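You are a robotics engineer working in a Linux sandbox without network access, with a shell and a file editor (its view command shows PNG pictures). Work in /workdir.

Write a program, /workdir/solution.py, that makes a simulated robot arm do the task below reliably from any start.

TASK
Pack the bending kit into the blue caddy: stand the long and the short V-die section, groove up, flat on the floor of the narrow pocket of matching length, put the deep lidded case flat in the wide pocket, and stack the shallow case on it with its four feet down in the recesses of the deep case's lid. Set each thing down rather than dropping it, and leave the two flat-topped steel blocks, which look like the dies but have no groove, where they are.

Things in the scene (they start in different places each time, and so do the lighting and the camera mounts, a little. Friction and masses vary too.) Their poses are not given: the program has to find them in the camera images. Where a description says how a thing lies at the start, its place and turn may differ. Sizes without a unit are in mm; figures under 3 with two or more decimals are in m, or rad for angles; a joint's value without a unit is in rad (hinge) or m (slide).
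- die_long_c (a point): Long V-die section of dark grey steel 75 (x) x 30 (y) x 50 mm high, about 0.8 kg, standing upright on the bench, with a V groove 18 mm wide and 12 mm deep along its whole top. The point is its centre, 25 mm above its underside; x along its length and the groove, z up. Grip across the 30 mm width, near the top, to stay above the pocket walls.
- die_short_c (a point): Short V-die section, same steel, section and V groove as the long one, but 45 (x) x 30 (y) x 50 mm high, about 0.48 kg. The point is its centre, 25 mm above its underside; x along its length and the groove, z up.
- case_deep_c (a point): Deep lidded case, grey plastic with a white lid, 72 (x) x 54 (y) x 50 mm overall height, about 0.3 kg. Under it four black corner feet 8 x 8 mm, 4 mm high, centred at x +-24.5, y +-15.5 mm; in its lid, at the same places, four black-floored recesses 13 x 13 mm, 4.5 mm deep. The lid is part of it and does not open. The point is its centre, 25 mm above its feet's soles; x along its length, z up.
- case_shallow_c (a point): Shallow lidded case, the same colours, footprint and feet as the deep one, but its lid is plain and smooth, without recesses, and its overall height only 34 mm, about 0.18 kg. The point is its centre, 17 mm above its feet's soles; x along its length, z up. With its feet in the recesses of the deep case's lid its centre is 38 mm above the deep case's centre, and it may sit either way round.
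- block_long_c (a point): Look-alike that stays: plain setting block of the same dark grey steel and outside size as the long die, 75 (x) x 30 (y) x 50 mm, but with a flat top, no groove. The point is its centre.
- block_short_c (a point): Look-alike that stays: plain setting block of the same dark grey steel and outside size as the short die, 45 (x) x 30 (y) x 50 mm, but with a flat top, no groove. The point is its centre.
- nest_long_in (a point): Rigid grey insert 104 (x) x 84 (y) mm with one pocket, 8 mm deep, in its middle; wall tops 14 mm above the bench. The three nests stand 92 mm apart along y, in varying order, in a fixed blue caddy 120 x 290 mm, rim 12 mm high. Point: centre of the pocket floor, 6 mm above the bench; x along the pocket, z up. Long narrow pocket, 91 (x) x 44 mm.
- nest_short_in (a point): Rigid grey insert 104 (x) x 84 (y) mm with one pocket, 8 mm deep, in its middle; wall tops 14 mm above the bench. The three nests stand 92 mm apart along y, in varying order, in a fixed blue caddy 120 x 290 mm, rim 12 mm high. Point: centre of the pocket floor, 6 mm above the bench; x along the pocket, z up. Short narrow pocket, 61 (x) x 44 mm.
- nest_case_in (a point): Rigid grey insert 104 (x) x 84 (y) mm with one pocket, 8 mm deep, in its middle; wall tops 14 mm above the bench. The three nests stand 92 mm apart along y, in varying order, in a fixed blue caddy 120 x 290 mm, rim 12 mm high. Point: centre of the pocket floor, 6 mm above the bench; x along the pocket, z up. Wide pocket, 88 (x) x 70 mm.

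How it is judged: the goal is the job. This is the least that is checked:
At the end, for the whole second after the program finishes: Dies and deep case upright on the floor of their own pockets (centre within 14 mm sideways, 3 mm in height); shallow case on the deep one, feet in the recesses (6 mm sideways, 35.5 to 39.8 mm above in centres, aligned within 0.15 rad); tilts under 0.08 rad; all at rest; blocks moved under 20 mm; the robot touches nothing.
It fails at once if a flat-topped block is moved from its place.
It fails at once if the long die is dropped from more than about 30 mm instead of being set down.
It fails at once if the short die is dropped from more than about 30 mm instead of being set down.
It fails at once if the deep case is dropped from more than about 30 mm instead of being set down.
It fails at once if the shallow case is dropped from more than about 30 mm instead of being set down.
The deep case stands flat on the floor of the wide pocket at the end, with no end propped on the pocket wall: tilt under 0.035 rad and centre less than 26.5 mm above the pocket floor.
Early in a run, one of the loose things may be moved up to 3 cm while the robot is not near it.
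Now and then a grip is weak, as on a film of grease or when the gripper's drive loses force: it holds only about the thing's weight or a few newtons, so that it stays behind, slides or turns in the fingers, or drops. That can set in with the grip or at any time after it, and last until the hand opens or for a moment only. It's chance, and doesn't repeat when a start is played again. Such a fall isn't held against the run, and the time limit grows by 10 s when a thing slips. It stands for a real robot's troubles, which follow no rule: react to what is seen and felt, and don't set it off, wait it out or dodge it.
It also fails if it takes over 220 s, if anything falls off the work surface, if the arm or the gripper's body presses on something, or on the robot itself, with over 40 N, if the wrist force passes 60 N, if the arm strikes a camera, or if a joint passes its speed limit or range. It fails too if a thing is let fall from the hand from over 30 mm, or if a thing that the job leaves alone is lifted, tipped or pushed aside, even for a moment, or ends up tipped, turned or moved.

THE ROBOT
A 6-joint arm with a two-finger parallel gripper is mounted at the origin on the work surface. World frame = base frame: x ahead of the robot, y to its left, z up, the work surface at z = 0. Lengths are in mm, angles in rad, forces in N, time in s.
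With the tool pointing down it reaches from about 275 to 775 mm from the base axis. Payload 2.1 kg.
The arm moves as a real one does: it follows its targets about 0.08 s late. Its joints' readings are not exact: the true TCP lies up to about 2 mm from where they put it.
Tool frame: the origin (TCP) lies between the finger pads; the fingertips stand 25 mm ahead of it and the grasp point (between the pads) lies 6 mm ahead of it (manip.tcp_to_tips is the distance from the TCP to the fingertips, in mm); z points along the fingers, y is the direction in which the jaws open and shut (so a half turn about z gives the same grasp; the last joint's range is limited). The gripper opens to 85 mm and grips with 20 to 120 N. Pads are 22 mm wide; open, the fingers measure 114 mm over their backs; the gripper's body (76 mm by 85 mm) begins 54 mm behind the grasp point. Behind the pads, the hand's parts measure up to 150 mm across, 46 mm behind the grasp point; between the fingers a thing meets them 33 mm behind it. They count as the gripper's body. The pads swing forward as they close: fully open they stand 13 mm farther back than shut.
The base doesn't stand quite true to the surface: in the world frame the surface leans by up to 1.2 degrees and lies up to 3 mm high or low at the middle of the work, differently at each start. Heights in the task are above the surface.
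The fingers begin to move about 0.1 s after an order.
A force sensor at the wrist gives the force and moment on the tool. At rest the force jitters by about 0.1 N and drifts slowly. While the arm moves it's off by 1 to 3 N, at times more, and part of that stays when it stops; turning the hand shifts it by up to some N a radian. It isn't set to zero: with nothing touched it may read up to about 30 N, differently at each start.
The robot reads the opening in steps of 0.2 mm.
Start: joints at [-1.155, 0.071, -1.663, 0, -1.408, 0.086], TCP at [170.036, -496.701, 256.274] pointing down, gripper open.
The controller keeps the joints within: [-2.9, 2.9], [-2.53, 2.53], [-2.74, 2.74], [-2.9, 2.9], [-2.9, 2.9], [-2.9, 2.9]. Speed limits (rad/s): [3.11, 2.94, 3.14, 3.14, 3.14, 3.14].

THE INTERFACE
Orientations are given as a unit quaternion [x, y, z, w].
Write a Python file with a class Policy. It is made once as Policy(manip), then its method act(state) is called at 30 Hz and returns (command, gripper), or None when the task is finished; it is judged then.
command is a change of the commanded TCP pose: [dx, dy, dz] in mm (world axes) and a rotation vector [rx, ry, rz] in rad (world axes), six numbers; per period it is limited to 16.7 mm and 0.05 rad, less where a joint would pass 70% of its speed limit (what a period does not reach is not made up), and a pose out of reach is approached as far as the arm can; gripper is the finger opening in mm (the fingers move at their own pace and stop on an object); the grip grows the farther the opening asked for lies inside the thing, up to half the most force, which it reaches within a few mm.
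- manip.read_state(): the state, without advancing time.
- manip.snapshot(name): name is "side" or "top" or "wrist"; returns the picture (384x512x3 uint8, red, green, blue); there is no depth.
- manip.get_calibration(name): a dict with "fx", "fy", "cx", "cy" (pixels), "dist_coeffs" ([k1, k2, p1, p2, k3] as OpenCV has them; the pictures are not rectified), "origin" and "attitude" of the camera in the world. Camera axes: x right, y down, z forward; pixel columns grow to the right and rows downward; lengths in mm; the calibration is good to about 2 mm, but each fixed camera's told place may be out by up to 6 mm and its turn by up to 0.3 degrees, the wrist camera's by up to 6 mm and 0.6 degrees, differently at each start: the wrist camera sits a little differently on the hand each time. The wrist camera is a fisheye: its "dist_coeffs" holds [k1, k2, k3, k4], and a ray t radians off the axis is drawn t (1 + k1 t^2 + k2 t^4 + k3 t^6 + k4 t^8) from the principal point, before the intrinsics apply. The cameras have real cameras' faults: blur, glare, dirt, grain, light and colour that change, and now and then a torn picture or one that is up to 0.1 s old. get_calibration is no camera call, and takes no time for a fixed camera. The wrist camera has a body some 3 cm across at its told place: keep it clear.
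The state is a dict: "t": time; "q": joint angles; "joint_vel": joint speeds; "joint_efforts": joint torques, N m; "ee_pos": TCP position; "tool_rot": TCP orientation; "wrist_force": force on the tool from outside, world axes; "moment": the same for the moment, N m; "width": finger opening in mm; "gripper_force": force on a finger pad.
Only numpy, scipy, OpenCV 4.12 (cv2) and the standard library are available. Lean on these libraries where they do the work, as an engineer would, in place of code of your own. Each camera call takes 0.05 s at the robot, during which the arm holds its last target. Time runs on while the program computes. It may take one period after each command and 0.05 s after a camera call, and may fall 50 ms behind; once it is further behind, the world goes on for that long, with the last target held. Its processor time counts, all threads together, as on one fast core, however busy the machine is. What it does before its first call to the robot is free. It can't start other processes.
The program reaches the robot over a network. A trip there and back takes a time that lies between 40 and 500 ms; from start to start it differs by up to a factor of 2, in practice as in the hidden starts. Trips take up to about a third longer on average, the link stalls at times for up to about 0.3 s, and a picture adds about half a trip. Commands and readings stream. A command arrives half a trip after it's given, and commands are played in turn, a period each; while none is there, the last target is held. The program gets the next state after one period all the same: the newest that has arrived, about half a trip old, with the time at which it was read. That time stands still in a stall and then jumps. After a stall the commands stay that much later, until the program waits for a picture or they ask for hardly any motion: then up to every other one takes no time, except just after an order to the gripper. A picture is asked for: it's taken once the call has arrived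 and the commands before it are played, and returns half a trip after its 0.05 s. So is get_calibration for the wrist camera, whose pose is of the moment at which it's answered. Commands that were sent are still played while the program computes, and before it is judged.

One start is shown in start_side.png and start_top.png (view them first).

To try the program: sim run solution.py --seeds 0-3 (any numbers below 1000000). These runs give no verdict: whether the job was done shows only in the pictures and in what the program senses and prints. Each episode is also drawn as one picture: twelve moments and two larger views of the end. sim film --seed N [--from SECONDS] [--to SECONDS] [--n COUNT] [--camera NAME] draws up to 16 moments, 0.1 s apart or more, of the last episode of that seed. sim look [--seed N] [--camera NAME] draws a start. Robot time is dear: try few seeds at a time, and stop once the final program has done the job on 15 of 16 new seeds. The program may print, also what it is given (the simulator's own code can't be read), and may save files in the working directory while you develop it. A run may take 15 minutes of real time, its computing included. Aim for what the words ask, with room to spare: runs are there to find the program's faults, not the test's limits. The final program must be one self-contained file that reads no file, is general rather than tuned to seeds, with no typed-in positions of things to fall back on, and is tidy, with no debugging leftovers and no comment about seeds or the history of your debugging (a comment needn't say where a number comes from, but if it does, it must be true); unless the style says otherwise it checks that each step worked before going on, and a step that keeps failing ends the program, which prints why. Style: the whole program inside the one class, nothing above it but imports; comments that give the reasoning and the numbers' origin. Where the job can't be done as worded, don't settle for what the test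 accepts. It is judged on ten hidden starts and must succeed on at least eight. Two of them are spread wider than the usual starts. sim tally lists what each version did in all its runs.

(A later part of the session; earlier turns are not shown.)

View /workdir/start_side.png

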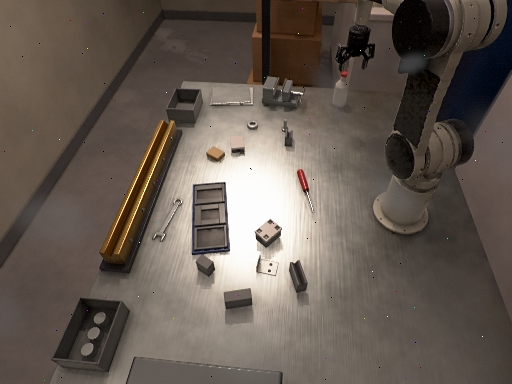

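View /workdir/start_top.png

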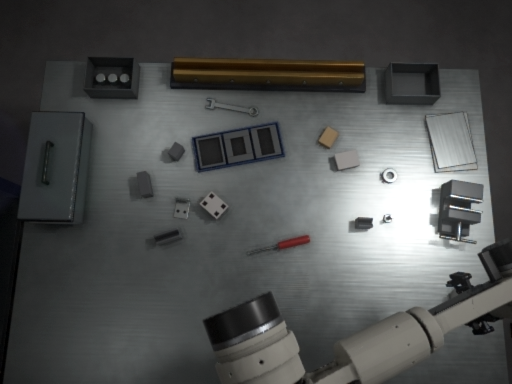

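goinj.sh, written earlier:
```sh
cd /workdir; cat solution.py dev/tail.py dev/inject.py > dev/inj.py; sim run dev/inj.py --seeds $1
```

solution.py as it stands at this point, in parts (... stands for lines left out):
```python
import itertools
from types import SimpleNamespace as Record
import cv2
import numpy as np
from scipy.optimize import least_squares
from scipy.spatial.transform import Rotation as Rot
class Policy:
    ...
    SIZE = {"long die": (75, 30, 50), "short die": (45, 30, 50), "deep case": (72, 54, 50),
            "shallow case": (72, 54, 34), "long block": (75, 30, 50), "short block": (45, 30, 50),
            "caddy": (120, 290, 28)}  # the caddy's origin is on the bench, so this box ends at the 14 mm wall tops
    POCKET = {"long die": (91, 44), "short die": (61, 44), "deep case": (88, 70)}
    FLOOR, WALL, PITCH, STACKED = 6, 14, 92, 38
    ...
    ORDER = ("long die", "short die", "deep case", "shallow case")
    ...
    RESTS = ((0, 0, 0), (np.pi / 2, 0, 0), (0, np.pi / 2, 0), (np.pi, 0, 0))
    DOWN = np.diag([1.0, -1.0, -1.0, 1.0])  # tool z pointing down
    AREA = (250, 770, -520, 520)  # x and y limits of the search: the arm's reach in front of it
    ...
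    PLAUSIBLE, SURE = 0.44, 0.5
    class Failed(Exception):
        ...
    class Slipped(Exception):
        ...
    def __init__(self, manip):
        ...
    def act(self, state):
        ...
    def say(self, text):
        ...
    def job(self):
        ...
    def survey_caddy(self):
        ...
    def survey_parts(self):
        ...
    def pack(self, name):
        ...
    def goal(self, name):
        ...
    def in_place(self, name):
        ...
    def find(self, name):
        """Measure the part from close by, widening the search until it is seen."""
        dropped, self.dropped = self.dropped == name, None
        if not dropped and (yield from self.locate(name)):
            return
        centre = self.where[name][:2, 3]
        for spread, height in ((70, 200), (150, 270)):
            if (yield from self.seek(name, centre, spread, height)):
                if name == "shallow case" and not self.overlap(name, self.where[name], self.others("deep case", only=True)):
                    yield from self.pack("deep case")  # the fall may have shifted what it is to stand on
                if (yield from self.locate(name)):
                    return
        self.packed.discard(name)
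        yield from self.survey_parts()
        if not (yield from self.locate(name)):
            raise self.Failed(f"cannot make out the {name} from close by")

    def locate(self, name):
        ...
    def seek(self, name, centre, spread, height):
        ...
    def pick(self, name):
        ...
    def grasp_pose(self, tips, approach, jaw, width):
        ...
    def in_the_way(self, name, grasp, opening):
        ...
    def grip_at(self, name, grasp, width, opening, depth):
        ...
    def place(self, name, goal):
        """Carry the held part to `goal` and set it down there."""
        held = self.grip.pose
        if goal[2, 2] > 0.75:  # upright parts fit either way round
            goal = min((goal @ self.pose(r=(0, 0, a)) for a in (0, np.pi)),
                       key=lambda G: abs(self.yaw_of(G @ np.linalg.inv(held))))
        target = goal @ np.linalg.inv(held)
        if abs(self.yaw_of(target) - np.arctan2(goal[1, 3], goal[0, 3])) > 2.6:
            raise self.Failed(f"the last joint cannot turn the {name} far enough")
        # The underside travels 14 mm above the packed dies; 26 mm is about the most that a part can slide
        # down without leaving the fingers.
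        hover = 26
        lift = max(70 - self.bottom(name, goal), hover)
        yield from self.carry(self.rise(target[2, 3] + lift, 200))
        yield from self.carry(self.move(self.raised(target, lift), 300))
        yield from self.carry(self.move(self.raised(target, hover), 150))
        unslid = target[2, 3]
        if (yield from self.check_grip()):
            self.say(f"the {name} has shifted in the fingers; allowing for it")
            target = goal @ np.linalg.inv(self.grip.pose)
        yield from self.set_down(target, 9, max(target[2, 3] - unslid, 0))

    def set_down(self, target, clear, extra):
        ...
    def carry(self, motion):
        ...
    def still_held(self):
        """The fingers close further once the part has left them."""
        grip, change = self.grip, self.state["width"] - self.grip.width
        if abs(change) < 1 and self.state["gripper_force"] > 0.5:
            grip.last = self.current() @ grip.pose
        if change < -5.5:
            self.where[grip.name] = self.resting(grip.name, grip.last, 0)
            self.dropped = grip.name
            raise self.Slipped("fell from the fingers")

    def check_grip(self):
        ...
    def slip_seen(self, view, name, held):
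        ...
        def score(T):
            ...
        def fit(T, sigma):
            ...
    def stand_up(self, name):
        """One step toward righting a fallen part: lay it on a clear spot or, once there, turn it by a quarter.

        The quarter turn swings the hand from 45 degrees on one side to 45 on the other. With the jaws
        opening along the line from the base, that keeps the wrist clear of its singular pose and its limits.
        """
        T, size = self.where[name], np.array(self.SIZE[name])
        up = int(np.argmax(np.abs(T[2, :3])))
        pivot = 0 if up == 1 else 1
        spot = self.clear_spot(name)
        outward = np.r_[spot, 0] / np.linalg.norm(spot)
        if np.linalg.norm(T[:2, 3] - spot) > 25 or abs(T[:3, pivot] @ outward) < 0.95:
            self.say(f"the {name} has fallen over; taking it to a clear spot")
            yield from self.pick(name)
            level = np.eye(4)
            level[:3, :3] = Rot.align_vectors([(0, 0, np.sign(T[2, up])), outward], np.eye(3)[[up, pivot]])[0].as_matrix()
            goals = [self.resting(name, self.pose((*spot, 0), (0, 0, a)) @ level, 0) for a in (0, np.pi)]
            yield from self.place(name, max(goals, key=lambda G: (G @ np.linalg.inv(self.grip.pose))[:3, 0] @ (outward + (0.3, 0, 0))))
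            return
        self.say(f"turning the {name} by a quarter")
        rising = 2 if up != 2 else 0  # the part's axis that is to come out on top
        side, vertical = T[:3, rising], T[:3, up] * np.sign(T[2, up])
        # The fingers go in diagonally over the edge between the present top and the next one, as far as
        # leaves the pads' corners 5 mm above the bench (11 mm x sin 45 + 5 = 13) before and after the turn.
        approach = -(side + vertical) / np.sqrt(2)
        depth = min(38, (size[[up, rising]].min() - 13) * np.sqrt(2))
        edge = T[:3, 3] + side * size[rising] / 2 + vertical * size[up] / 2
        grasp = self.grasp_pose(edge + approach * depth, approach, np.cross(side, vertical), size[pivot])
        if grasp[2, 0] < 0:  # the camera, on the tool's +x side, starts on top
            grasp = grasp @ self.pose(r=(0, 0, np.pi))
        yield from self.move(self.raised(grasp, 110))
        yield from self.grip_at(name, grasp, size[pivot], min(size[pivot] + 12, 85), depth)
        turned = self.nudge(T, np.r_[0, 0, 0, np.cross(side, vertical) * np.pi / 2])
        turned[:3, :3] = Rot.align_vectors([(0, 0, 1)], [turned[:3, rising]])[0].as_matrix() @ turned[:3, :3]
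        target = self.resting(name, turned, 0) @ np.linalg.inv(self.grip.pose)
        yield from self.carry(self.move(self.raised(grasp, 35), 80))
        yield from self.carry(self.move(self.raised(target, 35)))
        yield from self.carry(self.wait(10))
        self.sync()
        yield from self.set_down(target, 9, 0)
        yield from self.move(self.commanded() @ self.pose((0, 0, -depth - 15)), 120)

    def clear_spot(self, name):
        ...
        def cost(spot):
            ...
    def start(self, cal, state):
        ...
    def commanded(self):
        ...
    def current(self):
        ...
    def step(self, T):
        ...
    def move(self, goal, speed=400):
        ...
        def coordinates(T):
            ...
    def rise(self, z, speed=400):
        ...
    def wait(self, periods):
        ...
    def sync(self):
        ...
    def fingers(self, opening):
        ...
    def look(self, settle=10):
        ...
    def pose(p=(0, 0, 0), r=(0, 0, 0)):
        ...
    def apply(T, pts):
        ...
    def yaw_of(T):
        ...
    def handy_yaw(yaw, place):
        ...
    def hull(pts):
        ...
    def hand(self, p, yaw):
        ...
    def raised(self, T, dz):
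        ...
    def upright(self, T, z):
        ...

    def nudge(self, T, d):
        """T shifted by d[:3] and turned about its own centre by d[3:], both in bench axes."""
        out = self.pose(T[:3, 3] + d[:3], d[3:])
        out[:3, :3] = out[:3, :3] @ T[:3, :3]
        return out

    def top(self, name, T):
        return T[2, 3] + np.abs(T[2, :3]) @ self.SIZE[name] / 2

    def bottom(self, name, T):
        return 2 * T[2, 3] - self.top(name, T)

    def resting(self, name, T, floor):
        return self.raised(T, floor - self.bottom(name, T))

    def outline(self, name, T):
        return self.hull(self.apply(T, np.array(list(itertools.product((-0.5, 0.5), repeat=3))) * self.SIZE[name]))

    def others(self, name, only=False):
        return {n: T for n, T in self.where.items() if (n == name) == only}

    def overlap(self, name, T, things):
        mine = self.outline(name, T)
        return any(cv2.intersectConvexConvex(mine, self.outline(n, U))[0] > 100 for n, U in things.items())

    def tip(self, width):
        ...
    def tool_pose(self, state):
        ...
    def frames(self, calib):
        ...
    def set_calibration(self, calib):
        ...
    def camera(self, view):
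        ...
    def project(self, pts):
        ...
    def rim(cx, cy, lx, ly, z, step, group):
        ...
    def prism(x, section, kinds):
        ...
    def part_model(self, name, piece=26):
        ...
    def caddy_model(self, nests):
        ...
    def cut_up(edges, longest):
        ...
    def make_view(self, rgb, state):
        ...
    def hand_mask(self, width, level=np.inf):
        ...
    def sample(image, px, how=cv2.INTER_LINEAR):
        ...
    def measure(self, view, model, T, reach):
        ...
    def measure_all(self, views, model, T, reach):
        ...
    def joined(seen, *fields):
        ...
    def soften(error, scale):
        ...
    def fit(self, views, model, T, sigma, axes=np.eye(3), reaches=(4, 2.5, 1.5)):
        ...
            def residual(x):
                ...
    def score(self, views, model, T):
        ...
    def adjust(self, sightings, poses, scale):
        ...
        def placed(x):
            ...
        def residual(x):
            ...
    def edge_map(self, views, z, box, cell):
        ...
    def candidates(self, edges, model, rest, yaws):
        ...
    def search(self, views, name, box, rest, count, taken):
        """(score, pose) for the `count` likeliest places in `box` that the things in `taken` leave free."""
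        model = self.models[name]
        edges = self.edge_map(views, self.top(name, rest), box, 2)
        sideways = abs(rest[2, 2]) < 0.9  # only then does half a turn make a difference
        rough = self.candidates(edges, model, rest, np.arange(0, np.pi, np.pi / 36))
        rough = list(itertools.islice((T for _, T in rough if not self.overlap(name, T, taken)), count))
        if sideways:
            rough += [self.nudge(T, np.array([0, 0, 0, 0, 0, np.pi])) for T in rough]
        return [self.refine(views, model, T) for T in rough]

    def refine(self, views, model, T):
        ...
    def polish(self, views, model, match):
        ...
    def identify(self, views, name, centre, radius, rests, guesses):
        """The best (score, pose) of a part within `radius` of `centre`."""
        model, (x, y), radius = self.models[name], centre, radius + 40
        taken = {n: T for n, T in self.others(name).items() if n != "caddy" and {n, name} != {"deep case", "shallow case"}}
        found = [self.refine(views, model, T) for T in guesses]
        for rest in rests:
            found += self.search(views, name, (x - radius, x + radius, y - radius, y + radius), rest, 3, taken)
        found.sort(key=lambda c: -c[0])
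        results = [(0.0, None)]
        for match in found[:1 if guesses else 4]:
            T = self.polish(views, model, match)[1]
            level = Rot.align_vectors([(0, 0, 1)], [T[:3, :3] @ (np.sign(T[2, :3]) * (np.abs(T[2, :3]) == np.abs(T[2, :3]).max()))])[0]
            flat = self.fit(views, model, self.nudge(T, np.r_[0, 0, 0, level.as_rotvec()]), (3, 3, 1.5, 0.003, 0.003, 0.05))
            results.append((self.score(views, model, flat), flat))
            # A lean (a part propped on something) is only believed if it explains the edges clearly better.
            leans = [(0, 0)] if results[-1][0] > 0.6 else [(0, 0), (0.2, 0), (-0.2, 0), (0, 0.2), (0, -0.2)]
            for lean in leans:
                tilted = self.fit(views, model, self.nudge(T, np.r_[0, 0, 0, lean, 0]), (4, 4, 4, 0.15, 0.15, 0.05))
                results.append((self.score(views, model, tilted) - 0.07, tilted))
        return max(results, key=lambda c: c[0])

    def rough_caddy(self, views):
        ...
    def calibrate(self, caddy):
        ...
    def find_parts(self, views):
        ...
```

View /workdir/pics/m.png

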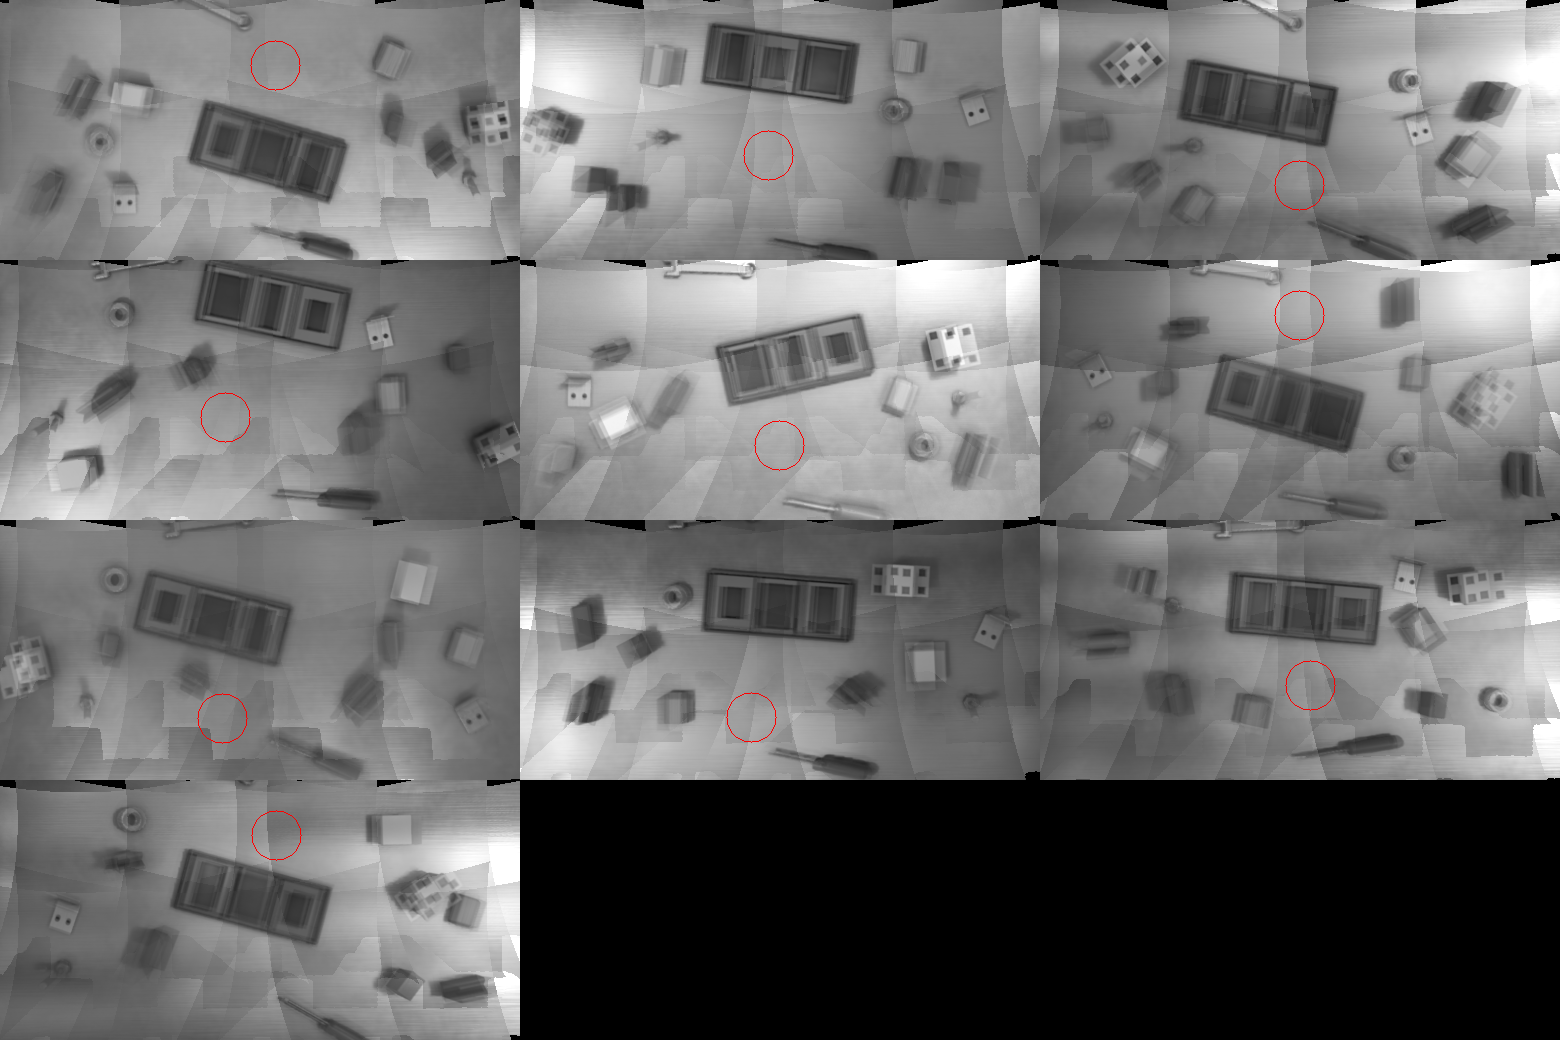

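```bash
cd /workdir; python3 - <<'E'
s=open('solution.py').read()
a=s.index("        if goal[2, 2] > 0.75:  # upright"); b=s.index("        # The underside travels")
s=s[:a]+'''        goal = min((goal, self.half_turn(goal)), key=lambda G: abs(self.yaw_of(G @ np.linalg.inv(held))))
        target = goal @ np.linalg.inv(held)
'''+s[b:]
s=s.replace('"""Carry the held part to `goal` and set it down there."""','"""Carry the held part to `goal` and set it down there, whichever way round turns the hand least."""')
a=s.index("            goals = [self.resting"); b=s.index("            return\n        self.say(f\"turning")
s=s[:a]+'''            yield from self.place(name, self.resting(name, level, 0))
'''+s[b:]
s=s.replace("            level = np.eye(4)\n","            level = self.pose((*spot, 0))\n")
s=s.replace("self.nudge(T, np.array([0, 0, 0, 0, 0, np.pi])) for T in rough","self.half_turn(T) for T in rough")
s=s.replace('''    def top(self, name, T):''','''    def half_turn(self, T):
        return self.nudge(T, np.array([0, 0, 0, 0, 0, np.pi]))

    def levelled(self, T):
        """T turned the short way until it lies flat on one of its faces."""
        up = T[:3, np.argmax(np.abs(T[2, :3]))]
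        return self.nudge(T, np.r_[0, 0, 0, Rot.align_vectors([(0, 0, 1)], [up * np.sign(up[2])])[0].as_rotvec()])

    def top(self, name, T):''')
a=s.index("            level = Rot.align_vectors([(0, 0, 1)], [T[:3, :3] @"); b=s.index("            results.append((self.score(views, model, flat)")
s=s[:a]+"            flat = self.fit(views, model, self.levelled(T), (3, 3, 1.5, 0.003, 0.003, 0.05))\n"+s[b:]
a=s.index("        turned = self.nudge(T, np.r_[0, 0, 0, np.cross"); b=s.index("        target = self.resting(name, turned")
s=s[:a]+"        turned = self.levelled(self.nudge(T, np.r_[0, 0, 0, np.cross(side, vertical) * np.pi / 2]))\n"+s[b:]
s=s.replace("self.where[grip.name] = self.resting(grip.name, grip.last, 0)","self.where[grip.name] = self.resting(grip.name, self.levelled(grip.last), 0)")
s=s.replace('''self.others("deep case", only=True)):''','''{"deep case": self.where["deep case"]}):''').replace('''    def others(self, name, only=False):
        return {n: T for n, T in self.where.items() if (n == name) == only}''','''    def others(self, name):
        return {n: T for n, T in self.where.items() if n != name}''')
open('solution.py','w').write(s)
E
cat > dev/inject.py <<'E'


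_B2 = Policy
class Policy(_B2):
    """Test only: lets go of one part in mid-carry."""
    def __init__(s, m):
        super().__init__(m)
        i = int(s._f.split('_')[-1][:-4]); s._victim = s.ORDER[i % 4]; s._armed = False; s._count = None; s._done = False; print('victim', s._victim)
    def place(s, name, goal):
        s._armed = name == s._victim and not s._done; s._goal = goal
        yield from super().place(name, goal)
        s._armed = False
    def act(s, st):
        r = super().act(st)
        if r is not None and s._armed and not s._done and np.linalg.norm(s.commanded()[:2, 3] - s._goal[:2, 3]) < 110 and np.linalg.norm(r[0][:2]) > 3:
            s._count = 8; s._done = True
        if s._count:
            s._count -= 1
            return r[0], s.grip.width + 3.0
        return r
E
sh dev/goinj.sh 20-23
```

```text
seed 20: ran (139.54 s, 10.2 s of it while the program computed)
  peaks (forces smoothed over 0.04 s; joint_speed as a share of its limit): {'wrist_N': 30.5, 'joint_speed': 0.6}
  printed:
    RUN 12
    victim long die
     30.8 v11 parts {'caddy': 0.86, 'deep case': 0.62, 'shallow case': 0.76, 'long die': 0.74, 'short block': 0.77, 'long block': 0.67, 'short die': 0.49} [-0.24 -1.09  2.4 ]
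     40.0 v13 locate long die 0.78 [ 345.74 -253.58   24.46] moved [-0.48 -0.04] up [0. 0. 1.]
     46.9 s  the long die fell from the fingers
     53.0 v17 seek long die 0.73 [420.39  -1.72  24.33] moved [-49.48  46.07] up [-0. -0.  1.]
     58.3 v19 locate long die 0.74 [420.44  -1.58  24.86] moved [0.05 0.13] up [-0. -0.  1.]
     70.6 v21 down long die w 29.2 dz -0.2 F 20
     73.9 v23 locate long die 0.73 [527.3   41.89  31.07] moved [ 0.2  -0.64] up [0. 0. 1.] off [ 0.36 -0.71  0.07]
     73.9 s  the long die is in place
     78.1 v25 locate short die 0.64 [461.37 373.49  24.61] moved [-0.5   0.99] up [-0. -0.  1.]
     92.0 v27 down short die w 29.2 dz -0.4 F 18
     95.3 v29 locate short die 0.76 [528.71 -49.79  30.82] moved [ 0.16 -0.28] up [-0.  0.  1.] off [ 0.34 -0.4  -0.18]
     95.3 s  the short die is in place
     99.4 v31 locate deep case 0.86 [612.69 261.25  26.19] moved [ 0.49 -0.06] up [-0. -0.  1.]
    110.5 v33 down deep case w 53.1 dz 4.9 F 33
    114.0 v35 locate deep case 0.84 [525.9  134.15  31.87] moved [-0.06 -0.45] up [-0. -0.  1.] off [ 0.41 -0.44  0.87]
    114.0 s  the deep case is in place
    118.7 v37 locate shallow case 0.85 [469.83 282.96  16.01] moved [0.07 0.17] up [-0.  0.  1.]
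    132.8 v39 down shallow case w 52.9 dz -2.1 F 14
    136.2 v41 locate shallow case 0.85 [526.9  133.55  68.73] moved [ 0.63 -0.65] up [0. 0. 1.] off [-0.98  0.61 -1.14]
    136.2 s  the shallow case is in place
    137.9 s  the kit is packed
seed 21: ran (188.24 s, 11.47 s of it while the program computed)
  peaks (forces smoothed over 0.04 s; joint_speed as a share of its limit): {'wrist_N': 11.58, 'joint_speed': 0.55}
  printed:
    RUN 11
    victim shallow case
     31.8 v11 parts {'caddy': 0.93, 'deep case': 0.68, 'shallow case': 0.59, 'long block': 0.72, 'long die': 0.66, 'short die': 0.65, 'short block': 0.62} [ 0.85 -0.82  2.77]
     40.4 v13 locate long die 0.62 [ 474.85 -362.66   25.43] moved [0.1  0.34] up [-0. -0.  1.]
     54.5 v15 down long die w 29.2 dz 0.1 F 16
     58.2 v17 locate long die 0.74 [ 603.61 -127.83   30.94] moved [ 0.19 -0.23] up [0. 0. 1.] off [ 0.48 -0.19 -0.06]
     58.2 s  the long die is in place
     63.0 v19 locate short die 0.73 [703.02 160.5   23.3 ] moved [ 0.2  -0.33] up [-0.  0.  1.]
     78.5 v21 down short die w 29.2 dz -1.7 F 12
     82.1 v23 locate short die 0.78 [625.97 -38.48  30.  ] moved [ 0.36 -0.19] up [-0.  0.  1.] off [ 0.56 -0.09 -1.  ]
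     82.1 s  the short die is in place
     86.6 v25 locate deep case 0.82 [583.1  424.35  25.99] moved [ 0.62 -0.27] up [-0.  0.  1.]
    101.0 v27 down deep case w 53.1 dz 0.5 F 14
    104.5 v29 locate deep case 0.85 [647.83  50.67  31.57] moved [ 0.04 -0.28] up [-0. -0.  1.] off [ 0.21 -0.29  0.57]
    104.5 s  the deep case is in place
    109.8 v31 locate shallow case 0.75 [486.16 274.34  16.16] moved [ 0.2  -0.02] up [-0. -0.  1.]
    117.3 s  the shallow case fell from the fingers
    123.4 v35 seek shallow case 0.78 [647.36  50.41  38.34] moved [ 67.68 -94.2 ] up [-0.  0.  1.]
    129.7 v37 locate shallow case 0.82 [647.77  50.55  39.89] moved [0.41 0.13] up [-0.  0.  1.] off [ -0.03  -0.14 -29.68]
    143.3 v39 down shallow case w 52.7 dz 0.0 F 2
    146.9 v41 locate shallow case 0.52 [661.57  50.21  67.75] moved [13.75 -0.46] up [ 0. -0.  1.] off [13.46  2.85 -1.82]
    151.3 s  the shallow case was not gripped
    154.5 v43 locate shallow case 0.54 [663.59  50.44  67.33] moved [2.01 0.23] up [-0. -0.  1.] off [15.36  3.56 -2.24]
    159.1 s  the shallow case was not gripped
    162.5 v45 locate shallow case 0.53 [664.29  50.58  67.63] moved [0.71 0.14] up [-0. -0.  1.] off [16.01  3.86 -1.94]
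    167.0 s  the shallow case was not gripped
    170.4 v47 locate shallow case 0.54 [663.17  45.53  67.95] moved [-1.13 -5.05] up [-0.  0.  1.] off [16.13 -1.31 -1.61]
    175.0 s  the shallow case was not gripped
    178.4 v49 locate shallow case 0.57 [664.12  49.23  67.66] moved [0.95 3.7 ] up [ 0. -0.  1.] off [16.16  2.5  -1.9 ]
    183.0 s  the shallow case was not gripped
    186.4 v51 locate shallow case 0.54 [664.39  50.21  67.65] moved [0.28 0.98] up [ 0. -0.  1.] off [16.2   3.53 -1.92]
    186.4 s  stopped: the shallow case is still not in place after seven tries
seed 22: ran (179.12 s, 10.64 s of it while the program computed)
  peaks (forces smoothed over 0.04 s; joint_speed as a share of its limit): {'wrist_N': 17.27, 'joint_speed': 0.63}
  printed:
    RUN 13
    victim short die
     30.0 v11 parts {'caddy': 0.82, 'deep case': 0.71, 'shallow case': 0.68, 'short die': 0.68, 'long die': 0.61, 'long block': 0.57, 'short block': 0.6} [-0.04 -3.06 -3.  ]
     39.6 v13 locate long die 0.67 [493.24 226.73  24.12] moved [-0.23  0.37] up [ 0. -0.  1.]
     52.5 v15 down long die w 29.2 dz -0.6 F 25
     55.9 v17 locate long die 0.75 [470.59  -8.24  31.21] moved [0.53 0.07] up [0. 0. 1.] off [ 0.67 -0.03  0.21]
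     55.9 s  the long die is in place
     59.9 v19 locate short die 0.70 [ 371.32 -294.89   24.42] moved [-0.26 -0.61] up [0. 0. 1.]
     66.9 s  the short die fell from the fingers
     73.1 v23 seek short die 0.61 [439.15  55.03  28.51] moved [ 4.51 80.1 ] up [-0.  1. -0.]
     78.4 v25 locate short die 0.52 [438.67  55.41  29.3 ] moved [-0.47  0.38] up [0.   1.   0.05]
     78.4 v25 spot [656.7   65.89]
     78.4 s  the short die has fallen over; taking it to a clear spot
     91.9 v27 down short die w 43.6 dz 0.7 F 14
     96.9 v29 locate short die 0.49 [657.33  65.26  13.26] moved [ 0.31 -0.55] up [0. 1. 0.]
     96.9 v29 spot [656.7   65.89]
     96.9 s  turning the short die by a quarter
    111.3 v29 down short die w 43.8 dz -1.6 F 12
    117.4 v31 locate short die 0.71 [657.82  64.02  22.92] moved [ 0.1  -1.43] up [ 0. -0.  1.]
    130.6 v33 down short die w 29.2 dz -1.8 F 20
    134.0 v35 locate short die 0.79 [462.31  83.3   31.04] moved [0.83 0.01] up [-0. -0.  1.] off [ 0.98 -0.11  0.04]
    134.0 s  the short die is in place
    138.4 v37 locate deep case 0.83 [ 480.13 -295.43   26.41] moved [-0.33 -0.35] up [-0.  0.  1.]
    151.1 v39 down deep case w 52.9 dz 0.9 F 16
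    154.5 v41 locate deep case 0.84 [479.26 -99.92  32.  ] moved [0.43 0.03] up [0. 0. 1.] off [ 0.72 -0.11  1.  ]
    154.5 s  the deep case is in place
    158.9 v43 locate shallow case 0.89 [566.2  309.69  15.77] moved [-0.21 -0.4 ] up [-0.  0.  1.]
    172.3 v45 down shallow case w 52.7 dz -1.7 F 16
    175.6 v47 locate shallow case 0.86 [ 479.89 -100.26   69.25] moved [ 0.42 -0.21] up [ 0. -0.  1.] off [-0.6   0.4  -0.75]
    175.6 s  the shallow case is in place
    177.5 s  the kit is packed
seed 23: ran (154.6 s, 11.06 s of it while the program computed)
  peaks (forces smoothed over 0.04 s; joint_speed as a share of its limit): {'wrist_N': 9.85, 'joint_speed': 0.54}
  printed:
    RUN 14
    victim deep case
     31.4 v11 parts {'caddy': 0.9, 'deep case': 0.68, 'shallow case': 0.66, 'short block': 0.76, 'long die': 0.65, 'short die': 0.66, 'long block': 0.55} [-0.54 -3.82  5.34]
     39.7 v13 locate long die 0.65 [ 412.19 -355.11   23.58] moved [ 0.12 -0.29] up [-0. -0.  1.]
     54.7 v15 down long die w 29.2 dz -1.5 F 14
     58.2 v17 locate long die 0.78 [ 665.82 -169.79   30.37] moved [ 0.48 -0.25] up [ 0. -0.  1.] off [ 0.69 -0.19 -0.63]
     58.2 s  the long die is in place
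     62.6 v19 locate short die 0.69 [ 431.84 -470.81   23.52] moved [ 0.02 -0.26] up [ 0. -0.  1.]
     78.3 v21 down short die w 29.2 dz -1.6 F 14
     81.8 v23 locate short die 0.71 [707.19   9.34  29.39] moved [ 0.02 -0.33] up [-0.  0.  1.] off [ 0.24 -0.34 -1.61]
     81.8 s  the short die is in place
     86.4 v25 locate deep case 0.81 [406.18 434.46  25.92] moved [-0.66  0.43] up [-0.  0.  1.]
     94.4 s  the deep case fell from the fingers
    100.4 v29 seek deep case 0.42 [688.96 -56.3   36.16] moved [ 55.08 -70.58] up [-0.  1. -0.] off [-2.59 23.59  5.16]
    106.2 v31 locate deep case 0.52 [702.24 -63.56  30.93] moved [13.28 -7.26] up [-0.  1. -0.] off [12.   19.55 -0.07]
    106.2 v31 spot [497.5   49.92]
    106.2 s  the deep case has fallen over; taking it to a clear spot
    110.2 s  the deep case was not gripped
    113.7 v33 locate deep case 0.48 [704.68 -64.81  29.44] moved [ 2.44 -1.25] up [0. 1. 0.] off [14.66 18.89 -1.56]
    113.7 v33 spot [497.5   49.92]
    113.7 s  the deep case has fallen over; taking it to a clear spot
    118.3 s  the deep case was not gripped
    121.6 v35 locate deep case 0.46 [705.58 -65.15  29.43] moved [ 0.9  -0.34] up [0. 1. 0.] off [15.62 18.76 -1.57]
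    121.6 v35 spot [497.5   49.92]
    121.6 s  the deep case has fallen over; taking it to a clear spot
    126.1 s  the deep case was not gripped
    129.3 v37 locate deep case 0.46 [705.35 -65.1   28.97] moved [-0.23  0.05] up [0. 1. 0.] off [15.38 18.75 -2.03]
    129.3 v37 spot [497.5   49.92]
    129.3 s  the deep case has fallen over; taking it to a clear spot
    133.8 s  the deep case was not gripped
    137.1 v39 locate deep case 0.47 [705.55 -65.17  29.23] moved [ 0.2  -0.06] up [0. 1. 0.] off [15.58 18.73 -1.77]
    137.1 v39 spot [497.5   49.92]
    137.1 s  the deep case has fallen over; taking it to a clear spot
    141.5 s  the deep case was not gripped
    144.8 v41 locate deep case 0.46 [707.24 -65.69  31.94] moved [ 1.69 -0.52] up [0. 1. 0.] off [17.35 18.61  0.94]
    144.8 v41 spot [497.5   49.92]
    144.8 s  the deep case has fallen over; taking it to a clear spot
    149.4 s  the deep case was not gripped
    152.7 v43 locate deep case 0.47 [705.58 -65.23  29.33] moved [-1.66  0.46] up [-0.  1.  0.] off [15.63 18.67 -1.67]
    152.7 s  stopped: the deep case is still not in place after seven tries
seed 20 drawn, picture: /workdir/pics/film_21_20.png
seed 21 drawn, picture: /workdir/pics/film_21_21.png
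seed 22 drawn, picture: /workdir/pics/film_21_22.png
seed 23 drawn, picture: /workdir/pics/film_21_23.png
4 run
```

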